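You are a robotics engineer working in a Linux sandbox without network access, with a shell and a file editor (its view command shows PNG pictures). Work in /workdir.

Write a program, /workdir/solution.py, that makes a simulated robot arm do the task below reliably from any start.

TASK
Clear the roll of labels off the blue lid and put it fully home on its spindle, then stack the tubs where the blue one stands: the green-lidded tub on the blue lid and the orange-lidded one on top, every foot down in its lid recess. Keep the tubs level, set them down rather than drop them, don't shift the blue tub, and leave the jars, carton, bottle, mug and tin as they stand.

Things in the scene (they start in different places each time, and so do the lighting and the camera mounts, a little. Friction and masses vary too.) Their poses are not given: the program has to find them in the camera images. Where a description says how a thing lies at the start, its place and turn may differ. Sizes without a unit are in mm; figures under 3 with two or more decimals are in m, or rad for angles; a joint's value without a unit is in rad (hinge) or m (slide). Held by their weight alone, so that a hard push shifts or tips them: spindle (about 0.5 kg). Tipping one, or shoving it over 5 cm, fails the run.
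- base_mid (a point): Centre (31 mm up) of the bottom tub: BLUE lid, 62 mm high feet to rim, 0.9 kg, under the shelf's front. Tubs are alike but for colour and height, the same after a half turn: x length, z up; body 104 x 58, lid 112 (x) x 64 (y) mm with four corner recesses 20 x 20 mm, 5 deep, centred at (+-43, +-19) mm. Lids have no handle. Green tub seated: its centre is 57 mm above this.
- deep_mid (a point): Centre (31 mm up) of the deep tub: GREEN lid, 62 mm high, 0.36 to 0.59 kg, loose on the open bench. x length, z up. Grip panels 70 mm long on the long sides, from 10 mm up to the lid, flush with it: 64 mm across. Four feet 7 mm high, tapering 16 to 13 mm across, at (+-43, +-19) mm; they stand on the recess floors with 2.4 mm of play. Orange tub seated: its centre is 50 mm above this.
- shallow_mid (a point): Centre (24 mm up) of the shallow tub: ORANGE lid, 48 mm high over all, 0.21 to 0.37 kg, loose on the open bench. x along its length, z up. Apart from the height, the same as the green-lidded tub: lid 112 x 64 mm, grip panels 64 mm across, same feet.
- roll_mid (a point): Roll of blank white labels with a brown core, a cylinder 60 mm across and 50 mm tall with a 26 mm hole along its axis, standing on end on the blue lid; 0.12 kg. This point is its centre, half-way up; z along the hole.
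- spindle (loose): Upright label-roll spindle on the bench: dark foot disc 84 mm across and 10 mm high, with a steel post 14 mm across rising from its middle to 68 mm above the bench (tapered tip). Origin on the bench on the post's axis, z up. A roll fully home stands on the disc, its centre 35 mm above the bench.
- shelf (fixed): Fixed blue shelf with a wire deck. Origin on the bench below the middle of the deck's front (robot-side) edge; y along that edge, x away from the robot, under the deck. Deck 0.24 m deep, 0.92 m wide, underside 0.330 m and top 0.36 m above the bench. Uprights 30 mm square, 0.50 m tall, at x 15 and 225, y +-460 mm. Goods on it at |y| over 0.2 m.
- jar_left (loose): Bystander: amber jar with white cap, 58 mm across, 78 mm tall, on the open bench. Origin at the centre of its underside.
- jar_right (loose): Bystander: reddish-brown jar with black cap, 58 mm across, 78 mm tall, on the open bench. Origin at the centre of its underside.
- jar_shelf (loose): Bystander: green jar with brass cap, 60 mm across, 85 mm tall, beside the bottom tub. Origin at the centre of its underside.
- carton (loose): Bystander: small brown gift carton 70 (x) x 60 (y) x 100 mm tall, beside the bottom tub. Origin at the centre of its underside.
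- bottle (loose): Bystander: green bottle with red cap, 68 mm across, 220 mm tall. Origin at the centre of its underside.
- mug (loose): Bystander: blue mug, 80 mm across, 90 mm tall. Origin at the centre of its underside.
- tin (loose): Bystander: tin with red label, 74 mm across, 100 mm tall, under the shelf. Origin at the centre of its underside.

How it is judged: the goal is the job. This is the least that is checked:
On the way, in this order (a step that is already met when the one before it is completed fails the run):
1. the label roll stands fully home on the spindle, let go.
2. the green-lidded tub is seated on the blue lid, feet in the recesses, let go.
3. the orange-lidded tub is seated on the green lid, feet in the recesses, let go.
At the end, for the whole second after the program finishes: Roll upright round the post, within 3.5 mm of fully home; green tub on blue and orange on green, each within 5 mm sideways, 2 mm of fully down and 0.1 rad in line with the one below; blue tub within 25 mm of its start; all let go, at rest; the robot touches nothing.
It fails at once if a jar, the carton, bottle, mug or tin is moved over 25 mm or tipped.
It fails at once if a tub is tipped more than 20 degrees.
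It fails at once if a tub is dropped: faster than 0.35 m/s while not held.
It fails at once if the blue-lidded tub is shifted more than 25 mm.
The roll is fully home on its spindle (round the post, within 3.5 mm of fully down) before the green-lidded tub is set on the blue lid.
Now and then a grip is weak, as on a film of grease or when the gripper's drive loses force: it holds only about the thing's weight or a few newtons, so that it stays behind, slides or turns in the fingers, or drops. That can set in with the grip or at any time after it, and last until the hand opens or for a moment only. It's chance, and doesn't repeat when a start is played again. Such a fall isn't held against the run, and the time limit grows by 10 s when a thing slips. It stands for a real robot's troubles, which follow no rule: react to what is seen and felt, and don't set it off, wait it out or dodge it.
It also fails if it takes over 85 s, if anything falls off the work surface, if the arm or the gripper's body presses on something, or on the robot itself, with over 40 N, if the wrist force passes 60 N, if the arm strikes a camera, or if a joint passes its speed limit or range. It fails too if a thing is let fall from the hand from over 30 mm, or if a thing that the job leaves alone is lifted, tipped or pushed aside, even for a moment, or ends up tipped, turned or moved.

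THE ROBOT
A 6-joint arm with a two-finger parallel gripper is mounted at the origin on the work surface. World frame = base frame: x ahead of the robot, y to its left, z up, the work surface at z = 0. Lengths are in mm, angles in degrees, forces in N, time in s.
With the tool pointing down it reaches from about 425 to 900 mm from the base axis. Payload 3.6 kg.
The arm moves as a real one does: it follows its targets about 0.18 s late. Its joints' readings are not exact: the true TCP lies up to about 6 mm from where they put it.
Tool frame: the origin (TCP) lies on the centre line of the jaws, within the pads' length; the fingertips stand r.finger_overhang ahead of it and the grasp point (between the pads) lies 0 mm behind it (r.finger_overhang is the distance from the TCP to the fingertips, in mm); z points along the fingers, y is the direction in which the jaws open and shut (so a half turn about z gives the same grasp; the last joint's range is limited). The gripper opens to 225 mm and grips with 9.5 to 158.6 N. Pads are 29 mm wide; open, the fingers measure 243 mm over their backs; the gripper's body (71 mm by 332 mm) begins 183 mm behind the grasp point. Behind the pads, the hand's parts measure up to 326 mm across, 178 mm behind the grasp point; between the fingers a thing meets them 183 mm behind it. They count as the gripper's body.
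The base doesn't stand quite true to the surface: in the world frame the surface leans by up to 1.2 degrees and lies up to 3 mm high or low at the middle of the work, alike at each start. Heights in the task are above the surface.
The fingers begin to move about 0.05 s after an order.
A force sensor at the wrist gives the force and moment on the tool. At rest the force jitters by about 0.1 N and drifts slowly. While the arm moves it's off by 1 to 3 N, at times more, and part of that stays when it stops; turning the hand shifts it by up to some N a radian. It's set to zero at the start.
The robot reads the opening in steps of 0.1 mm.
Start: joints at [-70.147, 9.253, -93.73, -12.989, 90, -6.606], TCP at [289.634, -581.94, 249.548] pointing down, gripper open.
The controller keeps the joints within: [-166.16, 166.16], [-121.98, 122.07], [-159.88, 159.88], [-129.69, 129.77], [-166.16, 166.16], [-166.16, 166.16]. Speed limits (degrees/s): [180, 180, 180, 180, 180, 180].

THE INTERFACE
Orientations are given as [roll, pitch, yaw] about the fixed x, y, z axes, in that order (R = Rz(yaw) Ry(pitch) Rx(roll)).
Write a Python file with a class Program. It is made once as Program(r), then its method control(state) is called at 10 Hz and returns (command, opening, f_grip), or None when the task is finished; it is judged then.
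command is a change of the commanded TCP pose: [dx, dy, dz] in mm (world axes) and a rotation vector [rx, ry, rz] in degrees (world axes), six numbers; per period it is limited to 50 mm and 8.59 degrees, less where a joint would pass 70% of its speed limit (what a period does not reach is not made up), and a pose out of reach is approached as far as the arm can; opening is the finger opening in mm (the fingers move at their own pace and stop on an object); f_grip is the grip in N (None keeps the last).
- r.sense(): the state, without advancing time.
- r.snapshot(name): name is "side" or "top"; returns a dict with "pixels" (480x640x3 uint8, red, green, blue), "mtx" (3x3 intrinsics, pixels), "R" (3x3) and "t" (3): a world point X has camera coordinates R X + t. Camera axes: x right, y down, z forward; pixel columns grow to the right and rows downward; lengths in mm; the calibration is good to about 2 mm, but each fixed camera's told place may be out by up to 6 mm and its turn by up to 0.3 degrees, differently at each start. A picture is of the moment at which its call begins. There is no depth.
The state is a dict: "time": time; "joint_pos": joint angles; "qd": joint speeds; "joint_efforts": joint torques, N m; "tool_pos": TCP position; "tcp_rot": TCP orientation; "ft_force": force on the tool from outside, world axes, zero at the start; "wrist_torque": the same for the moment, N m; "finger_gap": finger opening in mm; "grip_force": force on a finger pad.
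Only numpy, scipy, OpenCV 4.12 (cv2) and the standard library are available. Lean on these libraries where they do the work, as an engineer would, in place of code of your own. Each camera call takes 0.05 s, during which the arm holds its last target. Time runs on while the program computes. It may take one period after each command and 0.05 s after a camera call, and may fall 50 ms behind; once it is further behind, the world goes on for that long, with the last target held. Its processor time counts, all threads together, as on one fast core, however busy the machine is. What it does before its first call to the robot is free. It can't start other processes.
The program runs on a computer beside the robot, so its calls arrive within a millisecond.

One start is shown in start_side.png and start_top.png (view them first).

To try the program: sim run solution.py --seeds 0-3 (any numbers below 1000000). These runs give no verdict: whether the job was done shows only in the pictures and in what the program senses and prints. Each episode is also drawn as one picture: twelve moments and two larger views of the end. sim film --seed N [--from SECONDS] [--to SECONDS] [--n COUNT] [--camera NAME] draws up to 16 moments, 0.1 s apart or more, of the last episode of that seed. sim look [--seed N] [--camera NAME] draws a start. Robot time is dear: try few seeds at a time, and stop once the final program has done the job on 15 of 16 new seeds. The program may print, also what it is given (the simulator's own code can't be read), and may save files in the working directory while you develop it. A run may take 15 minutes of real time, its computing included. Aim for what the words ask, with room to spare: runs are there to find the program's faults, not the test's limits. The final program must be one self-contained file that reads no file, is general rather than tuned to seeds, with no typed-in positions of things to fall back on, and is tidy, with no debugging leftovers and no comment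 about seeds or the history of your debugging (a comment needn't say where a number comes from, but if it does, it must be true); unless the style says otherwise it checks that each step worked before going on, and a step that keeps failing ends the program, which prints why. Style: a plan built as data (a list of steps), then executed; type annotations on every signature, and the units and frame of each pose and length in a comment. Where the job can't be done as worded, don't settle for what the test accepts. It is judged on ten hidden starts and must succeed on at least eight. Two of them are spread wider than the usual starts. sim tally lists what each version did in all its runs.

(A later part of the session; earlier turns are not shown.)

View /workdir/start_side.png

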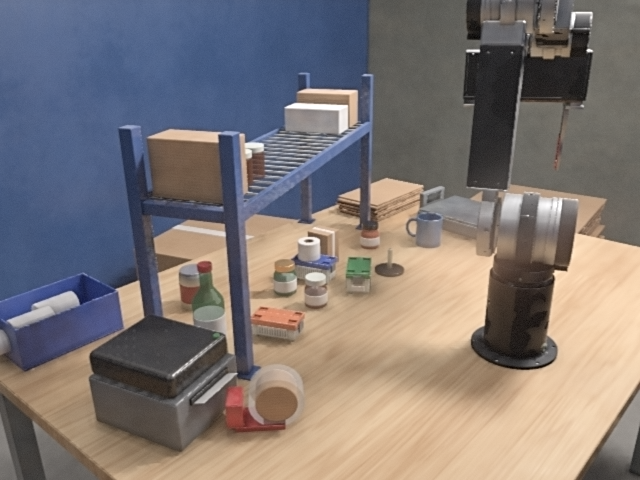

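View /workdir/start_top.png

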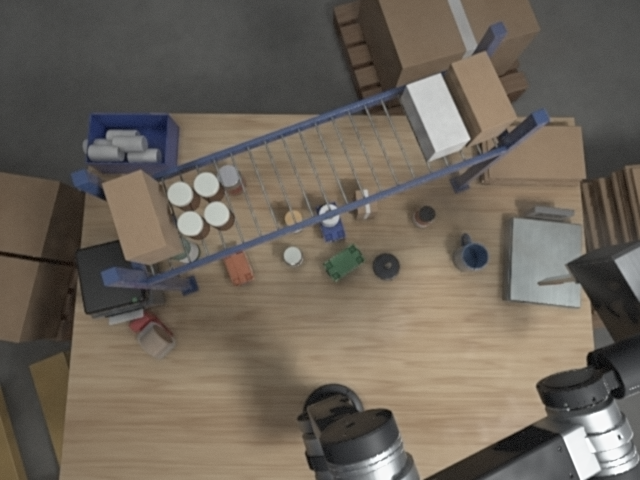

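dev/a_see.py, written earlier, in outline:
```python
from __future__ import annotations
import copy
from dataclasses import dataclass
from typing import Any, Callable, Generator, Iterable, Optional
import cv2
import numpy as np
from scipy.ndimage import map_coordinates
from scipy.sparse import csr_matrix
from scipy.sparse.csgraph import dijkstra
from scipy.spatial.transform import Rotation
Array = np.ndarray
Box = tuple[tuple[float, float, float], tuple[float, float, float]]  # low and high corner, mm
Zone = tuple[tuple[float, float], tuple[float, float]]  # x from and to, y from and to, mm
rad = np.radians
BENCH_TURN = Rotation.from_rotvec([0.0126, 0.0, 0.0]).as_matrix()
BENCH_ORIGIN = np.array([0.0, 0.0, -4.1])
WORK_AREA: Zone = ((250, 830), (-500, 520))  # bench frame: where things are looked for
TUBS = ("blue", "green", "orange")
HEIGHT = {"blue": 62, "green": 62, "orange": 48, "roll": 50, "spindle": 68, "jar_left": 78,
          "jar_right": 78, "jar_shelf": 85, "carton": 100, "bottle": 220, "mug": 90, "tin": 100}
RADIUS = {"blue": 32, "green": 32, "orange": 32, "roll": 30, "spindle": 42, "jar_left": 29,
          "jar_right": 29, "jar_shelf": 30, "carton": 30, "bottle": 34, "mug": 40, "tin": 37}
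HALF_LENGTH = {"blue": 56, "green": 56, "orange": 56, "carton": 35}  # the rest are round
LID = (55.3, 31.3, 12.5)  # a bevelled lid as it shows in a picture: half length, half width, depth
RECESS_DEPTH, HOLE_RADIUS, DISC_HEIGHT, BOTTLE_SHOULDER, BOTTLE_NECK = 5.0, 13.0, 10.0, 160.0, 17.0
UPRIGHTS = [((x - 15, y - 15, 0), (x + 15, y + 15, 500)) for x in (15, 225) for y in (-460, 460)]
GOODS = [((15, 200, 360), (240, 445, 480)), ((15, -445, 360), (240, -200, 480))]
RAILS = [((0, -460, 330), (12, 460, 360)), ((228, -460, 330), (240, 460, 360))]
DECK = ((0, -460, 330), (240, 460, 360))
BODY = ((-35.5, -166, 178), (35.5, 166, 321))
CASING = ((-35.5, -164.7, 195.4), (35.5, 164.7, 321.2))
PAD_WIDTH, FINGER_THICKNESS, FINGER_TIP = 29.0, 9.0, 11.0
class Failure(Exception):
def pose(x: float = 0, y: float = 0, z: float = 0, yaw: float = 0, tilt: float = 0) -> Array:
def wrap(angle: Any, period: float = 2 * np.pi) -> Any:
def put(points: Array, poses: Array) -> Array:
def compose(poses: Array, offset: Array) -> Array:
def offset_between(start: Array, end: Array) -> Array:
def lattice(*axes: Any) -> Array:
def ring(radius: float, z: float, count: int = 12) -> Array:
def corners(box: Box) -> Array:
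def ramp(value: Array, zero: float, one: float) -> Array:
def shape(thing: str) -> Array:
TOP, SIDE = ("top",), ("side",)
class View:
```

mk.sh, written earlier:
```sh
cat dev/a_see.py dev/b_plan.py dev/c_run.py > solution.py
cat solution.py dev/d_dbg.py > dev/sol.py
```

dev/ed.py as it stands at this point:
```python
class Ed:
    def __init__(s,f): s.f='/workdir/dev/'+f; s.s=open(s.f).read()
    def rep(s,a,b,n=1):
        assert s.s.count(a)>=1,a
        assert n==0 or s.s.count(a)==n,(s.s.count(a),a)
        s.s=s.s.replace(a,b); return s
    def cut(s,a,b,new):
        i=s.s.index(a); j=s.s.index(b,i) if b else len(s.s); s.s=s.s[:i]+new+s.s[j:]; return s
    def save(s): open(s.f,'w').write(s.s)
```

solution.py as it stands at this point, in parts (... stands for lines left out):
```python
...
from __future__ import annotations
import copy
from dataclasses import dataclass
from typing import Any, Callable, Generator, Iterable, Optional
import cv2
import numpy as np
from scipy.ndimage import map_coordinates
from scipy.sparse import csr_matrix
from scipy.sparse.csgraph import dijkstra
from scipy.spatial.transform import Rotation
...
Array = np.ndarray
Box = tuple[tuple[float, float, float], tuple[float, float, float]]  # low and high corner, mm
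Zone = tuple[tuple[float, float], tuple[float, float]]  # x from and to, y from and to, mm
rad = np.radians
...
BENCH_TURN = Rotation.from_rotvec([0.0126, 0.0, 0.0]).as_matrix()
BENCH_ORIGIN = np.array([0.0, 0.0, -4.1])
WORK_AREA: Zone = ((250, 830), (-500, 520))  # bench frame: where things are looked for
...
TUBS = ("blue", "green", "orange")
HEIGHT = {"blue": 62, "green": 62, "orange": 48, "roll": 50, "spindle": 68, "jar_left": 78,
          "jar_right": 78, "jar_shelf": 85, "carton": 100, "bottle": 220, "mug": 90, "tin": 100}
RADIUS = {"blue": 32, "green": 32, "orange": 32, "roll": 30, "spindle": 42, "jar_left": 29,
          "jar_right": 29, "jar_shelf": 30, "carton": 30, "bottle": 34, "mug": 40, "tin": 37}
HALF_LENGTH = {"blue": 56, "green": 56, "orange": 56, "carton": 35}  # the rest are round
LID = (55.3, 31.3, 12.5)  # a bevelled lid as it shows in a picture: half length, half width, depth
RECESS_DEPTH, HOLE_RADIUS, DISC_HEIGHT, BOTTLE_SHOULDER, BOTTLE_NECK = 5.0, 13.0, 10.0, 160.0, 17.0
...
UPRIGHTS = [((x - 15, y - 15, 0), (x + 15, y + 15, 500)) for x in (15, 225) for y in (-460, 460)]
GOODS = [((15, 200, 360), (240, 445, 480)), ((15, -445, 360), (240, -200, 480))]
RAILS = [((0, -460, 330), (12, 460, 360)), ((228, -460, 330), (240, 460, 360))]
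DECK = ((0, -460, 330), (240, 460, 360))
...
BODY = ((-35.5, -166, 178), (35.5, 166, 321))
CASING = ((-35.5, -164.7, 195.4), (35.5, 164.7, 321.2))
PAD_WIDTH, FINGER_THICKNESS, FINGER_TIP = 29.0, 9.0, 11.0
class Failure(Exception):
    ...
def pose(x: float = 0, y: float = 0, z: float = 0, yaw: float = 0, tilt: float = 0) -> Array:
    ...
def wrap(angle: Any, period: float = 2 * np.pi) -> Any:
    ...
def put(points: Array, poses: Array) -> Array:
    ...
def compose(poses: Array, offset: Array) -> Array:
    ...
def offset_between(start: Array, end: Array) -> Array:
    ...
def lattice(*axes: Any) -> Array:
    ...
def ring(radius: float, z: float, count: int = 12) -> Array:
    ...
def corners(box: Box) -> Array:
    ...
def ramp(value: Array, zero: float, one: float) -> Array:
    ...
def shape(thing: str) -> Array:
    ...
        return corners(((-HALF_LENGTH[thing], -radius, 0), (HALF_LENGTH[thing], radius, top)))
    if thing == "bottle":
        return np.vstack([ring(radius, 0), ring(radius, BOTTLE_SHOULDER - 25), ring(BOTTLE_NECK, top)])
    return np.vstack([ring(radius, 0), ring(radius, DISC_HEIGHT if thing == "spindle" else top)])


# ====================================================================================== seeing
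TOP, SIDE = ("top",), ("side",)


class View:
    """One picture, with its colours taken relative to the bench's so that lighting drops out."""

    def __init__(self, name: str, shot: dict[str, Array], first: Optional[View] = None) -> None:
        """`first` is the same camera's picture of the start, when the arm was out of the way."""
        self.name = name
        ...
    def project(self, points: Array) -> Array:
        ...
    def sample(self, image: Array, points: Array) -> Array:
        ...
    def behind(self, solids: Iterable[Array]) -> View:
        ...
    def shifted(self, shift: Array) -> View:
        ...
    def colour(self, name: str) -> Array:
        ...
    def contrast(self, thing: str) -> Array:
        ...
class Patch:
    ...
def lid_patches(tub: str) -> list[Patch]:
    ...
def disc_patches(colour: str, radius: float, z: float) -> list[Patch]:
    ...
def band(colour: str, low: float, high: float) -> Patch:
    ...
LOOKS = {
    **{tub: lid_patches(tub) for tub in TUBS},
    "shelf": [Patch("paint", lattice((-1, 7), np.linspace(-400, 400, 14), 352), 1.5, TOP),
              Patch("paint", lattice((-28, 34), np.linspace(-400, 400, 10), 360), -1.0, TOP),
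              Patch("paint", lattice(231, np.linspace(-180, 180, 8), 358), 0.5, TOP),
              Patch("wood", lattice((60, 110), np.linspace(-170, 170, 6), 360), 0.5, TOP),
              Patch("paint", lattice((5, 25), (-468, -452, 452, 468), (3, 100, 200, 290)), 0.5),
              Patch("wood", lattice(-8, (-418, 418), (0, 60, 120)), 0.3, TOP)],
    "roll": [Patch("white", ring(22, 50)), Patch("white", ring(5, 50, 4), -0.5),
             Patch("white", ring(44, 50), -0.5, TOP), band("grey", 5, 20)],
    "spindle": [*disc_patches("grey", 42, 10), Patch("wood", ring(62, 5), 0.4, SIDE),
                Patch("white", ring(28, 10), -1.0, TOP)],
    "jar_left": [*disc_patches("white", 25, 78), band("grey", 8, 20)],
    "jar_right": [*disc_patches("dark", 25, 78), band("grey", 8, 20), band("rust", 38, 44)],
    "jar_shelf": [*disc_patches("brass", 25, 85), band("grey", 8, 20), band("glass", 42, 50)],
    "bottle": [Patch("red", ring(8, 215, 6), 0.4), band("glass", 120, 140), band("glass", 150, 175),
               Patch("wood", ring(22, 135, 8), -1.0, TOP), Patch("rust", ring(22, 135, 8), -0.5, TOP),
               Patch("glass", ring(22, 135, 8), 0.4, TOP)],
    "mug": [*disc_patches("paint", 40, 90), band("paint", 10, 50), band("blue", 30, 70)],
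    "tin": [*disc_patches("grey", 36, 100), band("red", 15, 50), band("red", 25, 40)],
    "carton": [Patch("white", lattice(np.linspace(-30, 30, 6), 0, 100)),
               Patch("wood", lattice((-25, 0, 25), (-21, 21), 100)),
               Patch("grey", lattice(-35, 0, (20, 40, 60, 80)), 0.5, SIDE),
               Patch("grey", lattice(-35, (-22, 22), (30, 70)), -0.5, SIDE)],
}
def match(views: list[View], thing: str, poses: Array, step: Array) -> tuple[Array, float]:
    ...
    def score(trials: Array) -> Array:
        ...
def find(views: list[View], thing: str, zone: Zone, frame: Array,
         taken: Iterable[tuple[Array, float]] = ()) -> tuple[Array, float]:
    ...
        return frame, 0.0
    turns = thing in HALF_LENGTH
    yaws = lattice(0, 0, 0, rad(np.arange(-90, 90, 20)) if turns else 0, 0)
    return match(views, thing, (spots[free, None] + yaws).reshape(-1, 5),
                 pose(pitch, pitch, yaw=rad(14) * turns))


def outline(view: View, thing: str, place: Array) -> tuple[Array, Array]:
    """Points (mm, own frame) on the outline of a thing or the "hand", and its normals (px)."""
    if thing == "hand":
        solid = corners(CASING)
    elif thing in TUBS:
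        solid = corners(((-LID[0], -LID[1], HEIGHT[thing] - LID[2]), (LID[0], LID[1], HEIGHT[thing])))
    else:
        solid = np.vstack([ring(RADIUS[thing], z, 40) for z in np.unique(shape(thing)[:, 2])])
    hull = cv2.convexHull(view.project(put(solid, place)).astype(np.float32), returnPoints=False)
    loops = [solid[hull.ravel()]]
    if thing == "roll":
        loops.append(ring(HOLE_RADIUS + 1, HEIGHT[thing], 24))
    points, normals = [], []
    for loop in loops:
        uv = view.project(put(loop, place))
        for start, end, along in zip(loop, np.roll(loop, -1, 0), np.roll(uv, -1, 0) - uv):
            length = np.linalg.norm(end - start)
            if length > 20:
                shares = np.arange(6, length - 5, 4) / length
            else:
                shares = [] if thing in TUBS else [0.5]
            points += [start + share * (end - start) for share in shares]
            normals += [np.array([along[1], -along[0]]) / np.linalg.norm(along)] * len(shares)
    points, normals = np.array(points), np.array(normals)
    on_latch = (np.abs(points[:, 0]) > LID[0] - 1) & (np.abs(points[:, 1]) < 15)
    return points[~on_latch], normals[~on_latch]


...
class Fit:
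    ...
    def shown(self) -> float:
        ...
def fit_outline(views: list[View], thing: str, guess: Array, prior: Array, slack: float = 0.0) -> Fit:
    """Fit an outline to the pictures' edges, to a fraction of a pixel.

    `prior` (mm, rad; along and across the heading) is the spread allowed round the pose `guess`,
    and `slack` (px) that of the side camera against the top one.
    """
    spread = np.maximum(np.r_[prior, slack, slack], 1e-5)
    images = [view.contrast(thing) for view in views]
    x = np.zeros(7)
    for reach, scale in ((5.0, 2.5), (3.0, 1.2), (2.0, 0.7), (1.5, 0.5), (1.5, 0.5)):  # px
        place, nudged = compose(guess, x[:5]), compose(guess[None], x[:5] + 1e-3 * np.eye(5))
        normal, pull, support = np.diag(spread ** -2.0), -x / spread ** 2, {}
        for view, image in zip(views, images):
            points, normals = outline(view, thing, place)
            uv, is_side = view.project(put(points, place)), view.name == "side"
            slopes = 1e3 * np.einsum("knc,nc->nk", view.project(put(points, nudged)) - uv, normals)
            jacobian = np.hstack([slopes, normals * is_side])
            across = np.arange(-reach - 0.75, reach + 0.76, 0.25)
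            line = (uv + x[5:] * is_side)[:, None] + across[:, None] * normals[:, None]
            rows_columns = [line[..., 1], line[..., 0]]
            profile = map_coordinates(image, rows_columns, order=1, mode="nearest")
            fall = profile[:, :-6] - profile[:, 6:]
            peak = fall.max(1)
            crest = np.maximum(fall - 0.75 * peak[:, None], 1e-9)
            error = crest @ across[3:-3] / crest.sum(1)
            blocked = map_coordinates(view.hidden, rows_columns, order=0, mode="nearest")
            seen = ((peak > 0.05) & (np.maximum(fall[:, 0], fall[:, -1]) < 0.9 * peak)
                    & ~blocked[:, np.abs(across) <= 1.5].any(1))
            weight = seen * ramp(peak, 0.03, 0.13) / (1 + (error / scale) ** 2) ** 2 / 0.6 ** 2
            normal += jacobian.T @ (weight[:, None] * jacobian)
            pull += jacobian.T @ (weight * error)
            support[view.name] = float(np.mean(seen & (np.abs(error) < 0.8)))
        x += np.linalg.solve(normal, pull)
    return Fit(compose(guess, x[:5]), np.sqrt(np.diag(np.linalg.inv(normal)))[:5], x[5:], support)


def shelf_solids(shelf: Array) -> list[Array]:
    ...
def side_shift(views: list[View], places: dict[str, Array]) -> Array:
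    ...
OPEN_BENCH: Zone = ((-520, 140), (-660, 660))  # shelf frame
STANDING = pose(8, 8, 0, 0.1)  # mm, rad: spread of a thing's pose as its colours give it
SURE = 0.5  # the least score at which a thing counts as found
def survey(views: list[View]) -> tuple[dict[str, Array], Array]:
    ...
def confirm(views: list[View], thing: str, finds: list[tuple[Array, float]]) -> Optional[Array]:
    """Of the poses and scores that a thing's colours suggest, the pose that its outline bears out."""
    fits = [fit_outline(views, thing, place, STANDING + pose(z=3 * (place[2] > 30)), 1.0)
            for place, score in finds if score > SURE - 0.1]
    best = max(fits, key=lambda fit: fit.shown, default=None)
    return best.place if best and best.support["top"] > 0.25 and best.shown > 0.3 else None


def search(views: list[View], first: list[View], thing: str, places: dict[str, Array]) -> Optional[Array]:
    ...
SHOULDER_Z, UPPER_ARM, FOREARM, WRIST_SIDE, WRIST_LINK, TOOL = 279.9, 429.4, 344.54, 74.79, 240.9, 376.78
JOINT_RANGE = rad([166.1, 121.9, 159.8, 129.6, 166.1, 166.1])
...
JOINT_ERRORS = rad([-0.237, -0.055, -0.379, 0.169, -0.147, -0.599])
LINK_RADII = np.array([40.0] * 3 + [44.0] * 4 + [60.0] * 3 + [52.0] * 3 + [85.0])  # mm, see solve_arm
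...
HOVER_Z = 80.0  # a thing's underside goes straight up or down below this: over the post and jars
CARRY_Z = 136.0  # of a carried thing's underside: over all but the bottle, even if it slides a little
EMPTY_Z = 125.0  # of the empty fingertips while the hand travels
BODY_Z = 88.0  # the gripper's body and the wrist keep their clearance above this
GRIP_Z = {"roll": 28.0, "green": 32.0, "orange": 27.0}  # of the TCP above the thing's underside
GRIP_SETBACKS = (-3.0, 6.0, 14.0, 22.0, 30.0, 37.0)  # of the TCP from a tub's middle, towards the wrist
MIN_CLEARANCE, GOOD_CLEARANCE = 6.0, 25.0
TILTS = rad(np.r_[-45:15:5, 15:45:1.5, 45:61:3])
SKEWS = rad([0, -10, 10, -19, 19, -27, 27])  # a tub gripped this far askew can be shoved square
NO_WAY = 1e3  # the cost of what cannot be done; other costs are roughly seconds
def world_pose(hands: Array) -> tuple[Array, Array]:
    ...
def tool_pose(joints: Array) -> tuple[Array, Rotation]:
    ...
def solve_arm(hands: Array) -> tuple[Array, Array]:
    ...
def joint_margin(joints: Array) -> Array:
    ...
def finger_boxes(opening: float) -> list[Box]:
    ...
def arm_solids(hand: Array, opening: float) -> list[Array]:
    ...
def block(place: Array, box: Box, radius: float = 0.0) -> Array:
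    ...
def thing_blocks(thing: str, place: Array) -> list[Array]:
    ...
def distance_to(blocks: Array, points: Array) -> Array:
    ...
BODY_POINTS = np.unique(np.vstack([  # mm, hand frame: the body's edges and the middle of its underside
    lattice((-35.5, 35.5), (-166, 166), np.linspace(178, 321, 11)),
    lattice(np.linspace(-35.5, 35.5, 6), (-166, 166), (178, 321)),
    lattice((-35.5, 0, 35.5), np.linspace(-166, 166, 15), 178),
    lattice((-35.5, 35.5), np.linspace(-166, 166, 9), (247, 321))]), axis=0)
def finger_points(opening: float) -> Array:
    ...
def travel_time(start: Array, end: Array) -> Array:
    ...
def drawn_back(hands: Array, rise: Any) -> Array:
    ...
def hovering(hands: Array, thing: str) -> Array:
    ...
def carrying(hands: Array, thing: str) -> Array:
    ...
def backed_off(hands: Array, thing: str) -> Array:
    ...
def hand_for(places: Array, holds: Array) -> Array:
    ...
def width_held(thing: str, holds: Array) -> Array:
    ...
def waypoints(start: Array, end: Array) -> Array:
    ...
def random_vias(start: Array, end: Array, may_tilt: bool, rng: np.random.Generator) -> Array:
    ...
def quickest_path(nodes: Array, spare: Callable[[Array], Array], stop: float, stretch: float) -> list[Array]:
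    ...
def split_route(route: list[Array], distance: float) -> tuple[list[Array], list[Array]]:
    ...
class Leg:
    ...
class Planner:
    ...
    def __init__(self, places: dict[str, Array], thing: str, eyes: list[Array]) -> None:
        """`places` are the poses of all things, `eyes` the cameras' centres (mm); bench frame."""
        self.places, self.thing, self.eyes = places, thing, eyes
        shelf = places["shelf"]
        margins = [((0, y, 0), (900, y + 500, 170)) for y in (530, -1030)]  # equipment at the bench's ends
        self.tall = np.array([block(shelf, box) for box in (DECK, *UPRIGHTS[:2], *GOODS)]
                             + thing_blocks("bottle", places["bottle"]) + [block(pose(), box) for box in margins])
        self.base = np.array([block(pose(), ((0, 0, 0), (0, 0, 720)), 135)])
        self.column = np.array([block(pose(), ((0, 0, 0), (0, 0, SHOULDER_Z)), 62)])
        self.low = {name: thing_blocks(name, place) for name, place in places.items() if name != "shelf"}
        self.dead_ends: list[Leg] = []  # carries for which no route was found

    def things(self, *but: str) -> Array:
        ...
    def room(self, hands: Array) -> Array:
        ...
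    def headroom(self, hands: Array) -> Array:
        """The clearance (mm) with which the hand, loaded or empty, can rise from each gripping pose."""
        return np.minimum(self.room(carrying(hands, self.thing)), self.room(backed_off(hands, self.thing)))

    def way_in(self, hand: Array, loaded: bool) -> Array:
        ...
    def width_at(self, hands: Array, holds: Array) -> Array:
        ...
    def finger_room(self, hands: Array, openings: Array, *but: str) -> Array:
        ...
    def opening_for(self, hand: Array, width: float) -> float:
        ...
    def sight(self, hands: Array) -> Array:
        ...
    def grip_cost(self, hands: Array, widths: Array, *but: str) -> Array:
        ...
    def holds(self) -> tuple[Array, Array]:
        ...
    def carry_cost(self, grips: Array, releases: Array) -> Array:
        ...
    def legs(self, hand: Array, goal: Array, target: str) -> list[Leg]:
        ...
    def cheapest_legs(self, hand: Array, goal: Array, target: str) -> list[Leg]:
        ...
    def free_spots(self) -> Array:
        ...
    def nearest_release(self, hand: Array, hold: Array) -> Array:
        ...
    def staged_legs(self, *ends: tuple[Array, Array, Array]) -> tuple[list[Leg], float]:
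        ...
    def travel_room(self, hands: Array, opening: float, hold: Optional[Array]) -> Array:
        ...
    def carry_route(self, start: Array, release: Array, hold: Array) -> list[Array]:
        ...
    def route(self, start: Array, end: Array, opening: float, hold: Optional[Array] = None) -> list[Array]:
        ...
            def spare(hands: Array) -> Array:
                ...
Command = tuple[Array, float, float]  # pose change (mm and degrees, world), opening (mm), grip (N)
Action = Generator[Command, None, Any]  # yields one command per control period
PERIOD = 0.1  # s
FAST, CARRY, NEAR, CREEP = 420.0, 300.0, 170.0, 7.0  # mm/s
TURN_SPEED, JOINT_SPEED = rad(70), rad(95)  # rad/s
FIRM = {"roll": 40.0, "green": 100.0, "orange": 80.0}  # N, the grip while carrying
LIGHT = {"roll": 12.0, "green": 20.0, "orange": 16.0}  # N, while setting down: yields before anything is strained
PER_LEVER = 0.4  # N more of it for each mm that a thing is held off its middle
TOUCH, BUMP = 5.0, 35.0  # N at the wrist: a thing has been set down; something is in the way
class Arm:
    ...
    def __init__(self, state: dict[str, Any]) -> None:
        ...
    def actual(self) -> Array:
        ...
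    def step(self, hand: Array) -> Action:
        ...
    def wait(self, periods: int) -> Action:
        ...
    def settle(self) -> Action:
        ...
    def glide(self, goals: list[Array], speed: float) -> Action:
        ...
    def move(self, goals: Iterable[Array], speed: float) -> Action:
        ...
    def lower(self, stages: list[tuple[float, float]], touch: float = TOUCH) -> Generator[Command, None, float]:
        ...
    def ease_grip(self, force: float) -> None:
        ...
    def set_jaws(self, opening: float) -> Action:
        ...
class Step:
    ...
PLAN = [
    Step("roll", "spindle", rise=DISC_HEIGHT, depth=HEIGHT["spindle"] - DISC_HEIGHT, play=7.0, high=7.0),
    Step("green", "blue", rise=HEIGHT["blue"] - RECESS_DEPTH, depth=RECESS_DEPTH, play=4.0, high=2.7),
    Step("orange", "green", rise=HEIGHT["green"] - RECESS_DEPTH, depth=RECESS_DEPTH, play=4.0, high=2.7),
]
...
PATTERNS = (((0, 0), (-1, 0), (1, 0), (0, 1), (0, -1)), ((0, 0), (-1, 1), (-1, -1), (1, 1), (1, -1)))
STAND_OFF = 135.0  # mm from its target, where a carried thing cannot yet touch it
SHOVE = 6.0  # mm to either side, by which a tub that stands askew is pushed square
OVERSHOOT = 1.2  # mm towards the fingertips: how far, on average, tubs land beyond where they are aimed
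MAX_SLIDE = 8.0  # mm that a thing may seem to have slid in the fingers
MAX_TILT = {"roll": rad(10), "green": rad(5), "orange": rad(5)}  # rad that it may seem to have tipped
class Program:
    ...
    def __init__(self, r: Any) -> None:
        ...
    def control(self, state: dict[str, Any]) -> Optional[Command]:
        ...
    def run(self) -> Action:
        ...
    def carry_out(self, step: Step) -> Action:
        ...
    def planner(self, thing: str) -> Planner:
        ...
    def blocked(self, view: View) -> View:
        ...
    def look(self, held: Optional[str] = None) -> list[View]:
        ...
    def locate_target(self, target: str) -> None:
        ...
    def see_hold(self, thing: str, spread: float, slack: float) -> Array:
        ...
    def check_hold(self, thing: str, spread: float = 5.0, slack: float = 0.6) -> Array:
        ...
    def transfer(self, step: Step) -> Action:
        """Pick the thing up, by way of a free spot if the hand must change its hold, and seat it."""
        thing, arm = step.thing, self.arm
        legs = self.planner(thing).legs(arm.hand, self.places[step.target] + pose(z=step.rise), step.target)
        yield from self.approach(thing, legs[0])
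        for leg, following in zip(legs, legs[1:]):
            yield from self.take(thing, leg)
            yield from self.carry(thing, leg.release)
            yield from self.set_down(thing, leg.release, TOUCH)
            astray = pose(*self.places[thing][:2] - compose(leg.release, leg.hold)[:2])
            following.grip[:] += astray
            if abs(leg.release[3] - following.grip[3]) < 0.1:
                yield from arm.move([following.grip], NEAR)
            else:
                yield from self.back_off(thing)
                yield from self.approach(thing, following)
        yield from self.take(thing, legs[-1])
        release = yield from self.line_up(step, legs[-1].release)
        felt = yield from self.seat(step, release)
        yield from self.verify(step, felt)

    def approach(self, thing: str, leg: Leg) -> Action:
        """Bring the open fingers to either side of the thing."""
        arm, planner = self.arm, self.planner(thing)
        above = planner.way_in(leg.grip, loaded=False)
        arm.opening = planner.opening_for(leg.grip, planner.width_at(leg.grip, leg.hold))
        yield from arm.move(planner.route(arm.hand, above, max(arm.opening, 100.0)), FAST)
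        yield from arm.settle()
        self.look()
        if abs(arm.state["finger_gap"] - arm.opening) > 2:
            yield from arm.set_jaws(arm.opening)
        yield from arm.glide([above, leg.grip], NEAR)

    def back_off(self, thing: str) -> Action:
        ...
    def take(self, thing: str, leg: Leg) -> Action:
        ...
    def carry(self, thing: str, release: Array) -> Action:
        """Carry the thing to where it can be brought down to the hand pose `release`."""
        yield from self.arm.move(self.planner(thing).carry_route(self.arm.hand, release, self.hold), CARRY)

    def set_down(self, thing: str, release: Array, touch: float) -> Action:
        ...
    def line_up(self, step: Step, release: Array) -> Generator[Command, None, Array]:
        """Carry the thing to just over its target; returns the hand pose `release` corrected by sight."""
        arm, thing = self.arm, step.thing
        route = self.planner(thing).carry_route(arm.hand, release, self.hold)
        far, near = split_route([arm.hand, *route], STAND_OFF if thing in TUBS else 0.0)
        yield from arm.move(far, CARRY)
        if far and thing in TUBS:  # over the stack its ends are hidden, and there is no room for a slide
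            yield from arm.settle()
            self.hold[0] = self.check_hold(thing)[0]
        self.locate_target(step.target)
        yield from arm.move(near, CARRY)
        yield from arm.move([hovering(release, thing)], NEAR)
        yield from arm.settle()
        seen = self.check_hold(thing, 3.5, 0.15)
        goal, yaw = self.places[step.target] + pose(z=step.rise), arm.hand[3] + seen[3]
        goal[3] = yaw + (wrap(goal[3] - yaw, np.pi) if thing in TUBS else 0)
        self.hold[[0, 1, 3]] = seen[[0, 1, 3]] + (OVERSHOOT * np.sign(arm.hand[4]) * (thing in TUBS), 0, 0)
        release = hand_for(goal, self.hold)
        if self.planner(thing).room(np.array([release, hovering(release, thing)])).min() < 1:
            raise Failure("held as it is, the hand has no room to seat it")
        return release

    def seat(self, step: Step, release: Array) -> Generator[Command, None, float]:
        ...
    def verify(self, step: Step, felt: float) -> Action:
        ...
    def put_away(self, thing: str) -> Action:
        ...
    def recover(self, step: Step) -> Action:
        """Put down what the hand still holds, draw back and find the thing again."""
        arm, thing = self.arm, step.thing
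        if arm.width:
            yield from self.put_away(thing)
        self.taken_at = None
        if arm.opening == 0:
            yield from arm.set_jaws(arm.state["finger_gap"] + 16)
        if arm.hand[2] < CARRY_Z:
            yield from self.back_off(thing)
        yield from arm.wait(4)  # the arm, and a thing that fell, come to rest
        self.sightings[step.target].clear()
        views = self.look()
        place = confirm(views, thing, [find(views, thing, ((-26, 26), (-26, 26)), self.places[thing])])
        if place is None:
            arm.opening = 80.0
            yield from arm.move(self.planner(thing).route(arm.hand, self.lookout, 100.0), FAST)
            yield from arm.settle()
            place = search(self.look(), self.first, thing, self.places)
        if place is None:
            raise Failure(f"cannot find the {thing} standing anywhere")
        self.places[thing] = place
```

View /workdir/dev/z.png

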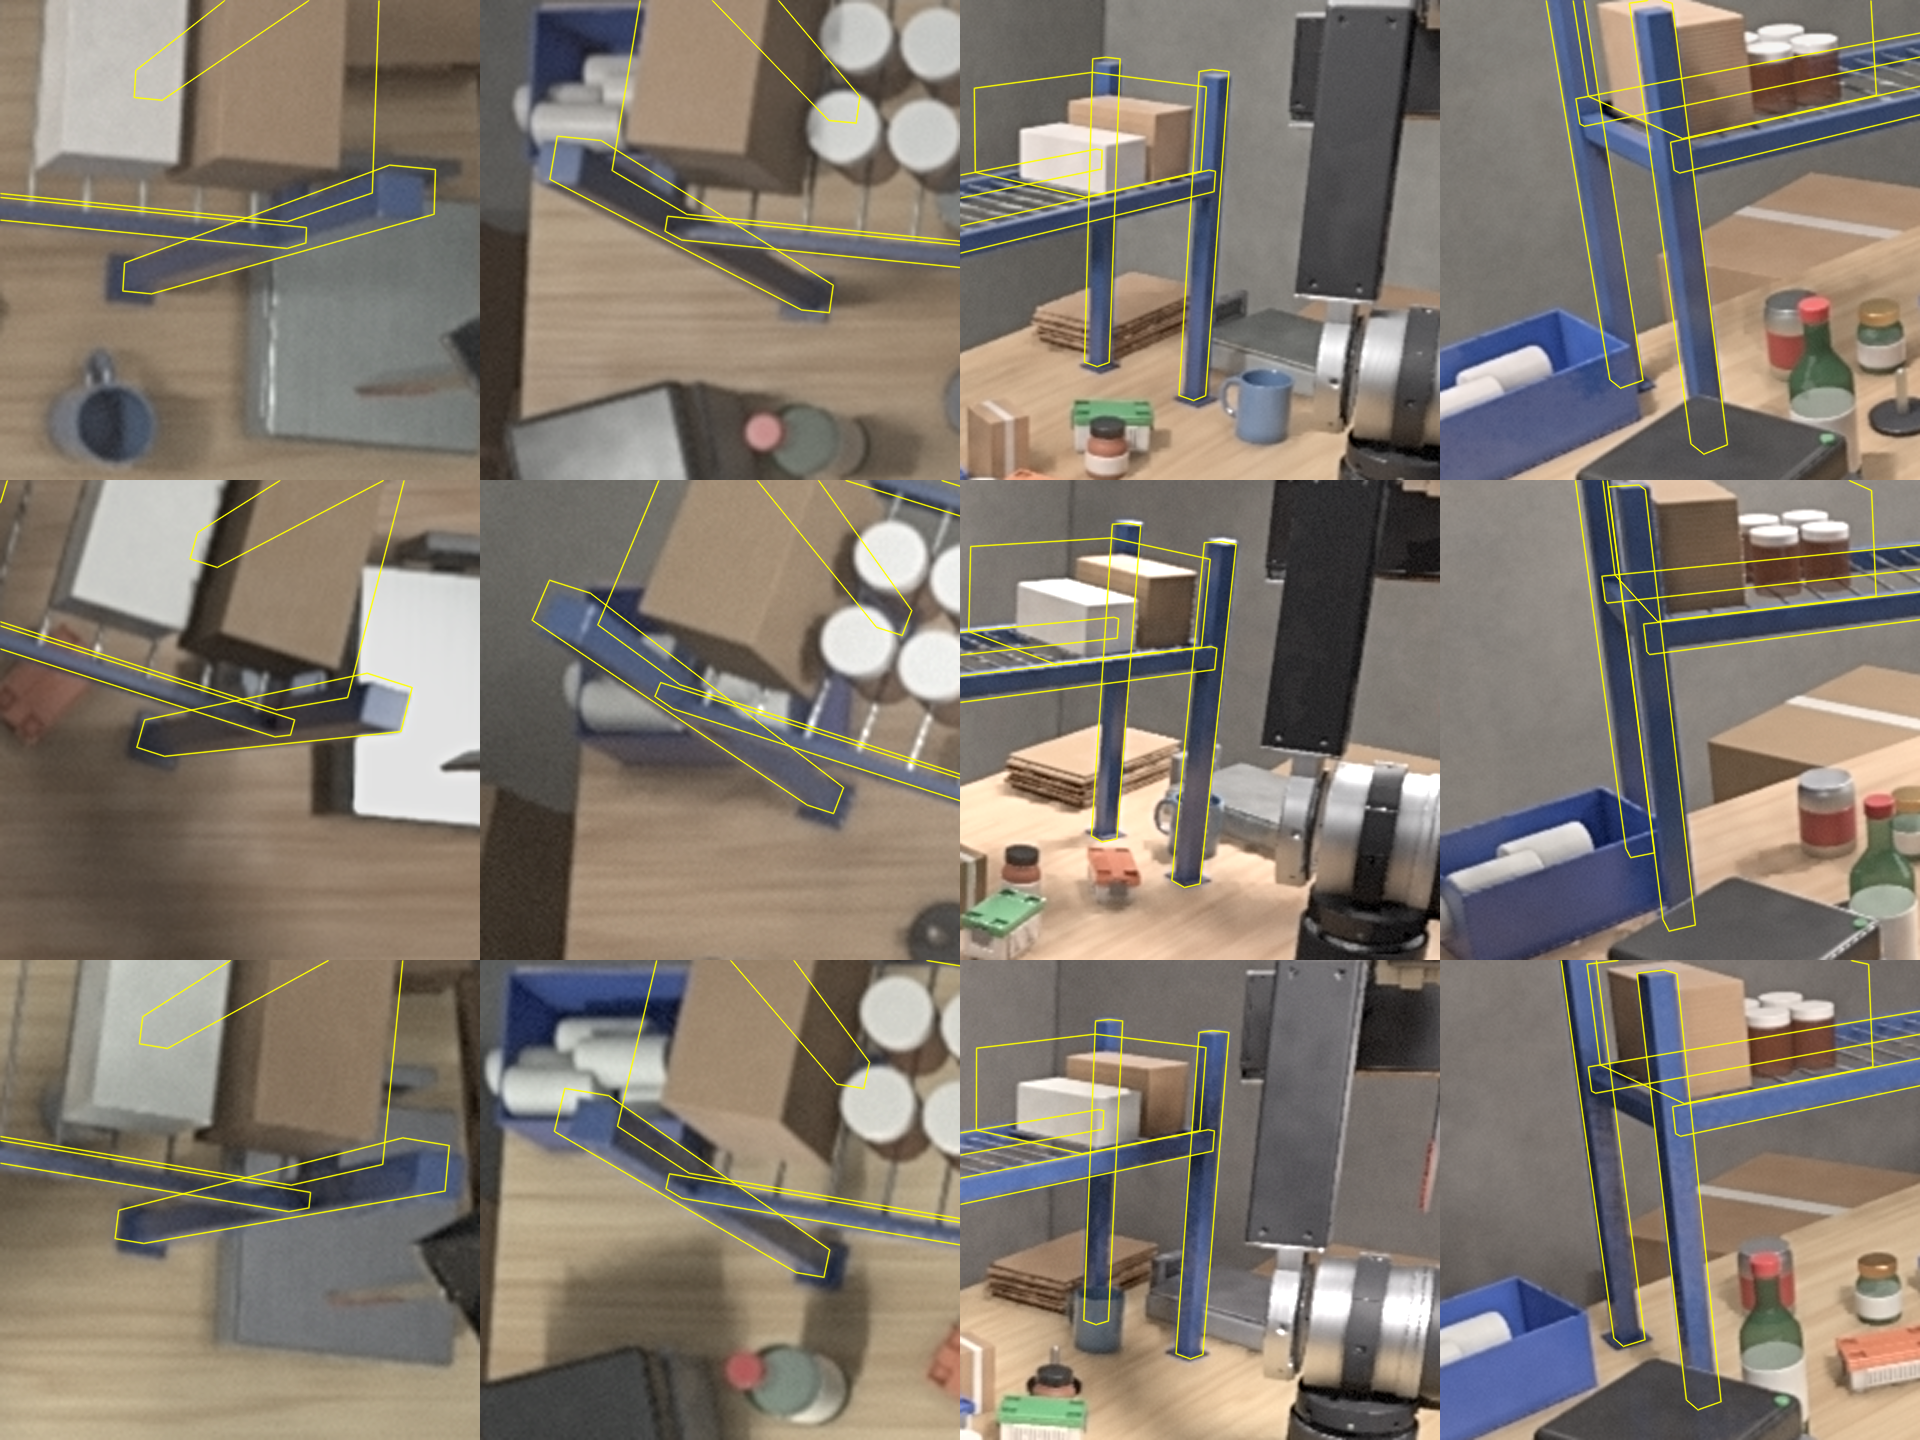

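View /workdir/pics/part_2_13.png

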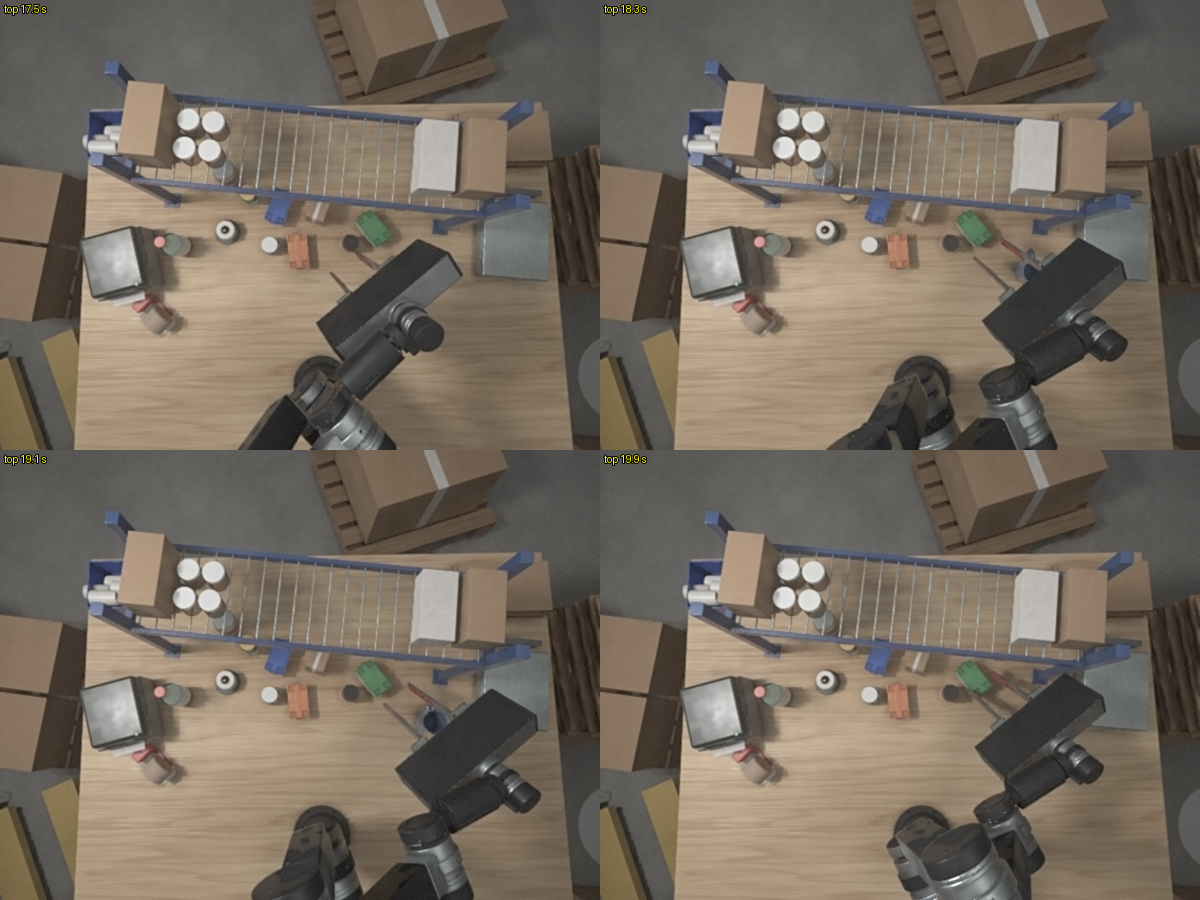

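```bash
cd /workdir; export OMP_NUM_THREADS=1 OPENBLAS_NUM_THREADS=1; cp solution.py dev/old_sol.py; python3 - <<'E'
import sys; sys.path.insert(0,'/workdir/dev')
from ed import Ed
e=Ed('a_see.py')
e.rep('''    and `slack` (px) that of the side camera against the top one.
''','''    and `slack` (px) that of the side camera against the top one. Each picture may also show the
    outline a little bloated or shrunk.
''')
e.rep("np.r_[prior, slack, slack], 1e-5)","np.r_[prior, slack, slack, BLOOM, BLOOM], 1e-5)")
e.rep("x = np.zeros(7)","x = np.zeros(9)  # the pose's offset, the side picture's shift, each picture's bloom")
e.rep("            jacobian = np.hstack([slopes, normals * is_side])\n","            jacobian = np.hstack([slopes, normals * is_side, np.tile([not is_side, is_side], (len(uv), 1))])\n")
e.rep("line = (uv + x[5:] * is_side)[:, None] + across[:, None] * normals[:, None]","line = (uv + x[5:7] * is_side)[:, None] + (across + x[7 + is_side])[:, None] * normals[:, None]")
e.rep("[:5], x[5:], support)","[:5], x[5:7], support)")
e.rep('TOP, SIDE = ("top",), ("side",)\n','TOP, SIDE = ("top",), ("side",)\nBLOOM = 0.4  # px: how far blur and glare tend to move an outline outwards or inwards\n')
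e.rep("np.arange(6, length - 5, 4) / length","np.arange(6, length - 5, PITCH(length)) / length")
e.rep("def outline(","PITCH=lambda l:4\ndef outline(")
e.save()
e=Ed('b_plan.py')
e.rep("[block(shelf, box) for box in (DECK, *UPRIGHTS[:2], *GOODS)]","[block(shelf, box) for box in (DECK, *GOODS)] + [block(shelf, box, 4.0) for box in UPRIGHTS[:2]]")
e.rep("""        return np.minimum(self.room(carrying(hands, self.thing)), self.room(backed_off(hands, self.thing)))
""","""        loaded = np.linspace(hovering(hands, self.thing), carrying(hands, self.thing), 3)[1:]
        empty = np.linspace(hands, backed_off(hands, self.thing), 6)[1:]
        return self.room(np.vstack([*loaded, *empty])).reshape(7, -1).min(0)
""")
e.save()
e=Ed('c_run.py')
e.rep("            if abs(leg.release[3] - following.grip[3]) < 0.1:\n","""            if (abs(leg.release[3] - following.grip[3]) < 0.1
                    and self.planner(thing).room(waypoints(arm.hand, following.grip)).min() > MIN_CLEARANCE):
""")
e.rep('''    def approach(self''','''    def travel(self, thing: str, route: list[Array], speed: float) -> Action:
        """Follow a route at up to `speed` mm/s; where it is tight, slowly and without cutting corners."""
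        planner = self.planner(thing)
        for goal in route:
            tight = planner.room(waypoints(self.arm.hand, goal)).min() < TIGHT
            yield from self.arm.wait(tight)
            yield from self.arm.glide([goal], 0.6 * speed if tight else speed)
            yield from self.arm.wait(tight)

    def approach(self''')
e.rep("yield from arm.move(planner.route(arm.hand, above, max(arm.opening, 100.0)), FAST)","yield from self.travel(thing, planner.route(arm.hand, above, max(arm.opening, 100.0)), FAST)")
e.rep("yield from self.arm.move(self.planner(thing).carry_route(","yield from self.travel(thing, self.planner(thing).carry_route(")
e.rep("arm.move(far, CARRY)","self.travel(thing, far, CARRY)").rep("arm.move(near, CARRY)","self.travel(thing, near, CARRY)")
e.rep("arm.move(self.planner(thing).route(arm.hand, self.lookout","self.travel(thing, self.planner(thing).route(arm.hand, self.lookout")
e.rep("SHOVE = ","TIGHT = 14.0  # mm of clearance below which the arm's lag matters\nSHOVE = ")
e.rep("""        if place is None:
            arm.opening = 80.0""","""        if place is None:
            arm.opening = 80.0""")
e.save()
e=Ed('a_see.py'); e.rep('best.support["top"] > 0.25 and best.shown > 0.3','best.support["top"] > 0.15 and best.shown > 0.35').save()
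E
sh dev/mk.sh; cat > dev/ev.py <<'E'
import sys,pickle,glob; sys.path.insert(0,'dev')
import a_see; from a_see import *
np.set_printoptions(precision=2,suppress=True,linewidth=200);D=pose(1,1,1,57.3,57.3)
def views(vs):
    o=[]
    for n,png,shot,sh,wood,hid in vs:
        class F: pass
        f=F();f.shift=sh;f.wood=wood;v=View(n,dict(shot,pixels=cv2.imdecode(png,1)),f);v.hidden=np.unpackbits(hid).reshape(480,640);o.append(v)
    return o
C=[]
for f in sorted(glob.glob('data/run_*')):
    S,L,P=pickle.load(open(f,'rb'))
    for i,r in enumerate(S):
        if r[0]=='verify' and r[1] in TUBS and S[i-1][0]=='see_ho':
            t=[s for s in S[:i] if s[0]=='locate'][-2]
            # actual hand travel between hover look and release, from the log
            C.append((f,r[1],t,S[i-1],r,views(t[2]),views(S[i-1][2]),views(r[2])))
def run(verbose=False):
    A=[];B=[];Sp=[]
    for f,th,t,h,v,tv,hv,vv in C:
        ft=fit_outline(tv,t[1],t[5],pose(6,6,0,.08),1.0)
        base=tv[1].shift+ft.shift
        for x in (hv,vv): x[1].shift=base
        fh=fit_outline(hv,th,h[5],pose(3.5,3.5,3,.012,.04),.15)
        goal=ft.place+pose(z=57);fv=fit_outline(vv,th,goal,pose(5,5,5,.05,.02),.15)
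        off=offset_between(goal,fv.place)*D
        landed=v[5]+(fh.place-h[3])*(1,1,0,0,0)   # where this held fit says the tub went
        res=offset_between(landed,fv.place)*D
        A.append([*off[:4],fh.place[2]-h[5][2]]);B.append(res[:2]);Sp.append([ft.shown,fh.shown,fv.shown])
        if verbose: print(f[9:-4],th,off,res[:2])
    A=np.array(A);B=np.array(B)
    print(len(A),'verify mean',A.mean(0),'sd',A.std(0),'| landing med',np.median(B,0),'mad',np.abs(B-np.median(B,0)).mean(0),'sup',np.mean(Sp,0))
if __name__=='__main__':
  for b in (0,.2,.4,.8):
    for p in (4,2):
        a_see.BLOOM=b;a_see.PITCH=lambda l:4 if l>100 else p;print(b,p,end=' ');run()
  run(True)
E
python3 dev/ev.py; python3 dev/tp.py > dev/tp.txt; grep -E '^(11|13|15|18|34|38|41|46|48|49|50|53|54|58|59) |FAIL' dev/tp.txt
```

```text
0 4 20 verify mean [ 0.6  -0.46 -0.95  0.19 -1.34] sd [1.72 0.97 1.3  0.98 1.49] | landing med [ 0.58 -0.47] mad [1.22 0.74] sup [0.62 0.25 0.57]
0 2 20 verify mean [ 0.39 -0.44 -0.94  0.18 -1.09] sd [1.8  0.94 1.34 0.96 1.68] | landing med [ 0.59 -0.49] mad [1.32 0.65] sup [0.61 0.29 0.57]
0.2 4 20 verify mean [ 0.9  -0.61 -1.46  0.42 -1.49] sd [2.38 1.15 1.45 1.15 1.8 ] | landing med [ 0.98 -0.88] mad [1.32 0.66] sup [0.71 0.26 0.61]
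0.2 2 20 verify mean [ 0.99 -0.59 -1.34  0.35 -1.26] sd [2.72 1.11 1.44 1.01 1.8 ] | landing med [ 1.11 -1.03] mad [1.49 0.66] sup [0.69 0.3  0.61]
0.4 4 20 verify mean [ 0.5  -0.6  -1.14  0.42 -1.12] sd [1.91 1.44 1.38 1.24 1.79] | landing med [ 0.96 -0.9 ] mad [1.52 0.54] sup [0.73 0.27 0.63]
0.4 2 20 verify mean [ 0.8  -0.62 -1.03  0.34 -0.99] sd [2.28 1.18 1.5  1.19 1.95] | landing med [ 1.14 -1.09] mad [1.66 0.58] sup [0.71 0.31 0.63]
0.8 4 20 verify mean [ 0.44 -0.58 -1.07  0.38 -1.12] sd [1.86 1.53 1.48 1.22 1.97] | landing med [ 0.71 -0.75] mad [1.42 0.67] sup [0.74 0.27 0.63]
0.8 2 20 verify mean [ 0.73 -0.62 -0.97  0.36 -0.93] sd [2.28 1.25 1.52 1.25 2.03] | landing med [ 1.   -0.91] mad [1.81 0.6 ] sup [0.72 0.31 0.62]
5421_9 green [ 4.28 -1.95 -2.7  -0.45  1.19] [ 2.4  -1.21]
5458_50 green [ 1.19  0.24 -1.77  0.27  0.18] [ 2.59 -1.06]
5458_50 orange [ 1.25 -1.83  0.48  0.31  0.44] [ 1.85 -1.97]
5504_34 green [ 1.22  0.17 -3.81 -1.23 -0.48] [ 0.88 -0.29]
5504_34 orange [ 1.15 -0.93 -1.08 -2.51  0.84] [2.64 0.02]
5540_105 green [ 4.35  3.3  -1.68  2.41  0.38] [ 3.44 -0.49]
6294_10 green [-0.03 -0.16 -0.65 -0.13  0.17] [-2.56  0.35]
6294_10 orange [ 1.05 -0.52  0.22 -0.13  0.5 ] [ 0.42 -0.98]
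6400_15 green [-1.41  0.07 -2.44 -1.62 -1.31] [-2.64 -0.44]
6400_15 orange [-1.48 -0.84  0.84  1.07  0.33] [-0.6   0.12]
6421_19 green [ 4.95 -0.03 -1.77  1.04  0.77] [ 5.22 -0.36]
6421_19 orange [-0.75 -1.5   3.15  0.15  0.35] [-0.65 -0.97]
6438_34 green [ 0.28 -0.72 -0.69  0.36 -0.08] [ 1.03 -0.79]
6438_34 orange [-0.58 -1.6  -0.04  0.24  0.06] [ 0.75 -1.59]
6471_22 green [-1.36  0.52 -2.6   0.21  0.17] [-0.8   0.06]
6471_22 orange [-0.83 -0.62  0.   -0.16  0.72] [ 1.5  -1.19]
6500_14 green [-3.7  -2.52 -1.11  1.95  0.15] [-2.05 -0.85]
6500_14 orange [-0.99 -0.09 -1.43  2.46  0.56] [ 0.98 -2.02]
6552_19 green [ 4.67 -2.27 -2.3   1.96  0.72] [ 4.99 -1.92]
6552_19 orange [ 1.3  -1.06 -0.    0.97  1.04] [ 4.29 -1.69]
20 verify mean [ 0.73 -0.62 -0.97  0.36 -0.93] sd [2.28 1.25 1.52 1.25 2.03] | landing med [ 1.   -0.91] mad [1.81 0.6 ] sup [0.72 0.31 0.62]
11 0.4 11  |r   [46. 54.][92. 54.]0,0 c[25. 22.] f[9.] s[10.] [2, 1] |g   [47. 29.][11. 29.]-3,-3 c[62. 20.] f[37.] s[10.] [1, 1] |o R [59. 15.][11. 32.]22,6 c[10. 16.] f[41.] s[10.] [2, 1, 2]
13 1.1 15  |r   [-7. 24.][17. 24.]0,0 c[24. 23.] f[31.] s[8.] [2, 1] |g R [38. 44.][-17.  32.]-3,-3 c[ 6. 31.] f[13.] s[10.] [4, 1, 3] |o R [4. 0.][-17.  35.]0,6 c[39. 26.] f[14.] s[10.] [2, 1, 2]
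15 0.4 6  |r R [ 2. 23.][2. 0.]0,-0 c[25. 39.] f[48.] s[2.] [1, 2, 1] [453.  71. 143.   2.   0.] [563. -67.  90.   2.  23.]  FAIL green no grip on the green is within reach and clear of the shelf
18 0.7 13  |r   [-16.  20.][-30.  20.]0,0 c[20. 24.] f[37.] s[10.] [2, 1] |g R [-80.  54.][-18.  32.]6,-3 c[20. 37.] f[27.] s[10.] [1, 1, 1] |o R [-20.  15.][-18.  27.]22,-3 c[ 8. 24.] f[57.] s[10.] [2, 1, 2]
34 0.8 12  |r   [62. 60.][87. 60.]0,0 c[24.  8.] f[48.] s[10.] [1, 2] |g E [11.  0.][28. 26.]-0,14 c[37. 12.] f[122.] s[10.] [3, 1, 1] |o R [-6.  0.][28. 27.]0,30 c[37. 14.] f[20.] s[10.] [2, 1, 2]
38 0.6 9  |r   [-17.  20.][-53.  20.]0,0 c[27. 44.] f[26.] s[10.] [3, 1] |g E [-2.  0.][-31.  29.]-0,6 c[28. 18.] f[38.] s[10.] [1, 1, 2] [532.   6. 151. -31.  29.] [437.  -1.  32.  -2.   0.]  FAIL orange no grip on the orange is within reach and clear of the shelf
41 0.4 12  |r   [ 6. 21.][-5. 21.]0,0 c[15. 29.] f[39.] s[9.] [1, 1] |g R [13.  0.][ 9. 26.]0,-3 c[29. 21.] f[49.] s[8.] [1, 1, 1] |o E [-5. 10.][ 9. 27.]-3,6 c[23. 19.] f[84.] s[10.] [2, 1, 2]
46 1.1 13  |r   [-13.  24.][-10.  24.]0,0 c[24. 13.] f[30.] s[8.] [2, 1] |g R [3. 5.][-5. 26.]14,-3 c[10. 19.] f[16.] s[9.] [1, 1, 2] |o E [-29.  10.][-5. 27.]-3,6 c[14. 15.] f[36.] s[10.] [2, 1, 2]
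48 0.9 14  |r R [ 7. 26.][9. 0.]0,-0 c[18. 27.] f[31.] s[2.] [2, 2, 1] |g E [3. 0.][10. 21.]-0,6 c[40. 22.] f[116.] s[6.] [1, 1, 1] |o R [-26.  15.][10. 26.]6,6 c[20. 18.] f[59.] s[10.] [2, 1, 2]
49 1.9 18  |r   [-14.  21.][-51.  21.]0,0 c[26. 33.] f[31.] s[10.] [3, 1] |g R [-27.   5.][-13.  24.]-3,-3 c[24. 25.] f[20.] s[8.] [1, 1, 2] |o R [-88.  57.][-13.  27.]-3,-3 c[ 6. 22.] f[-3.] s[10.] [5, 3, 2]
50 0.4 12  |r   [-4. 21.][-17.  21.]0,0 c[16. 15.] f[38.] s[8.] [1, 1] |g R [31.  5.][10. 30.]-3,6 c[36. 15.] f[56.] s[10.] [1, 1, 1] |o R [68. 51.][10. 30.]6,30 c[23. 15.] f[12.] s[10.] [2, 1, 2]
53 0.6 12  |r   [ 6. 24.][32. 24.]0,0 c[19. 40.] f[37.] s[10.] [1, 1] |g   [18. 24.][15. 24.]-3,-3 c[17. 16.] f[64.] s[8.] [2, 2] |o E [28.  5.][-165.  -25.]-1,-14 c[20. 17.] f[47.] s[10.] [1, 1, 2]
54 1.5 14  |r   [-9. 23.][-23.  23.]0,0 c[24. 24.] f[39.] s[10.] [2, 1] |g E [ 4. 10.][-3. 21.]-4,22 c[ 9. 15.] f[39.] s[6.] [2, 1, 1] |o   [29. 26.][-3. 26.]22,22 c[19. 14.] f[60.] s[10.] [2, 3]
58 0.8 14  |r   [26. 27.][49. 27.]0,0 c[25. 25.] f[30.] s[10.] [1, 1] |g R [-16.  21.][29. 30.]22,6 c[13. 21.] f[25.] s[10.] [2, 2, 1] |o R [-45.  10.][29. 36.]-3,6 c[30. 18.] f[37.] s[10.] [2, 1, 2]
59 0.5 11  |r   [-8. 26.][-92.  26.]0,0 c[27. 32.] f[35.] s[10.] [1, 1] |g R [-88.  48.][-19.  30.]-3,6 c[22. 17.] f[38.] s[10.] [1, 1, 1] |o R [9. 0.][-19.  33.]0,14 c[43. 16.] f[56.] s[10.] [2, 1, 2]
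```

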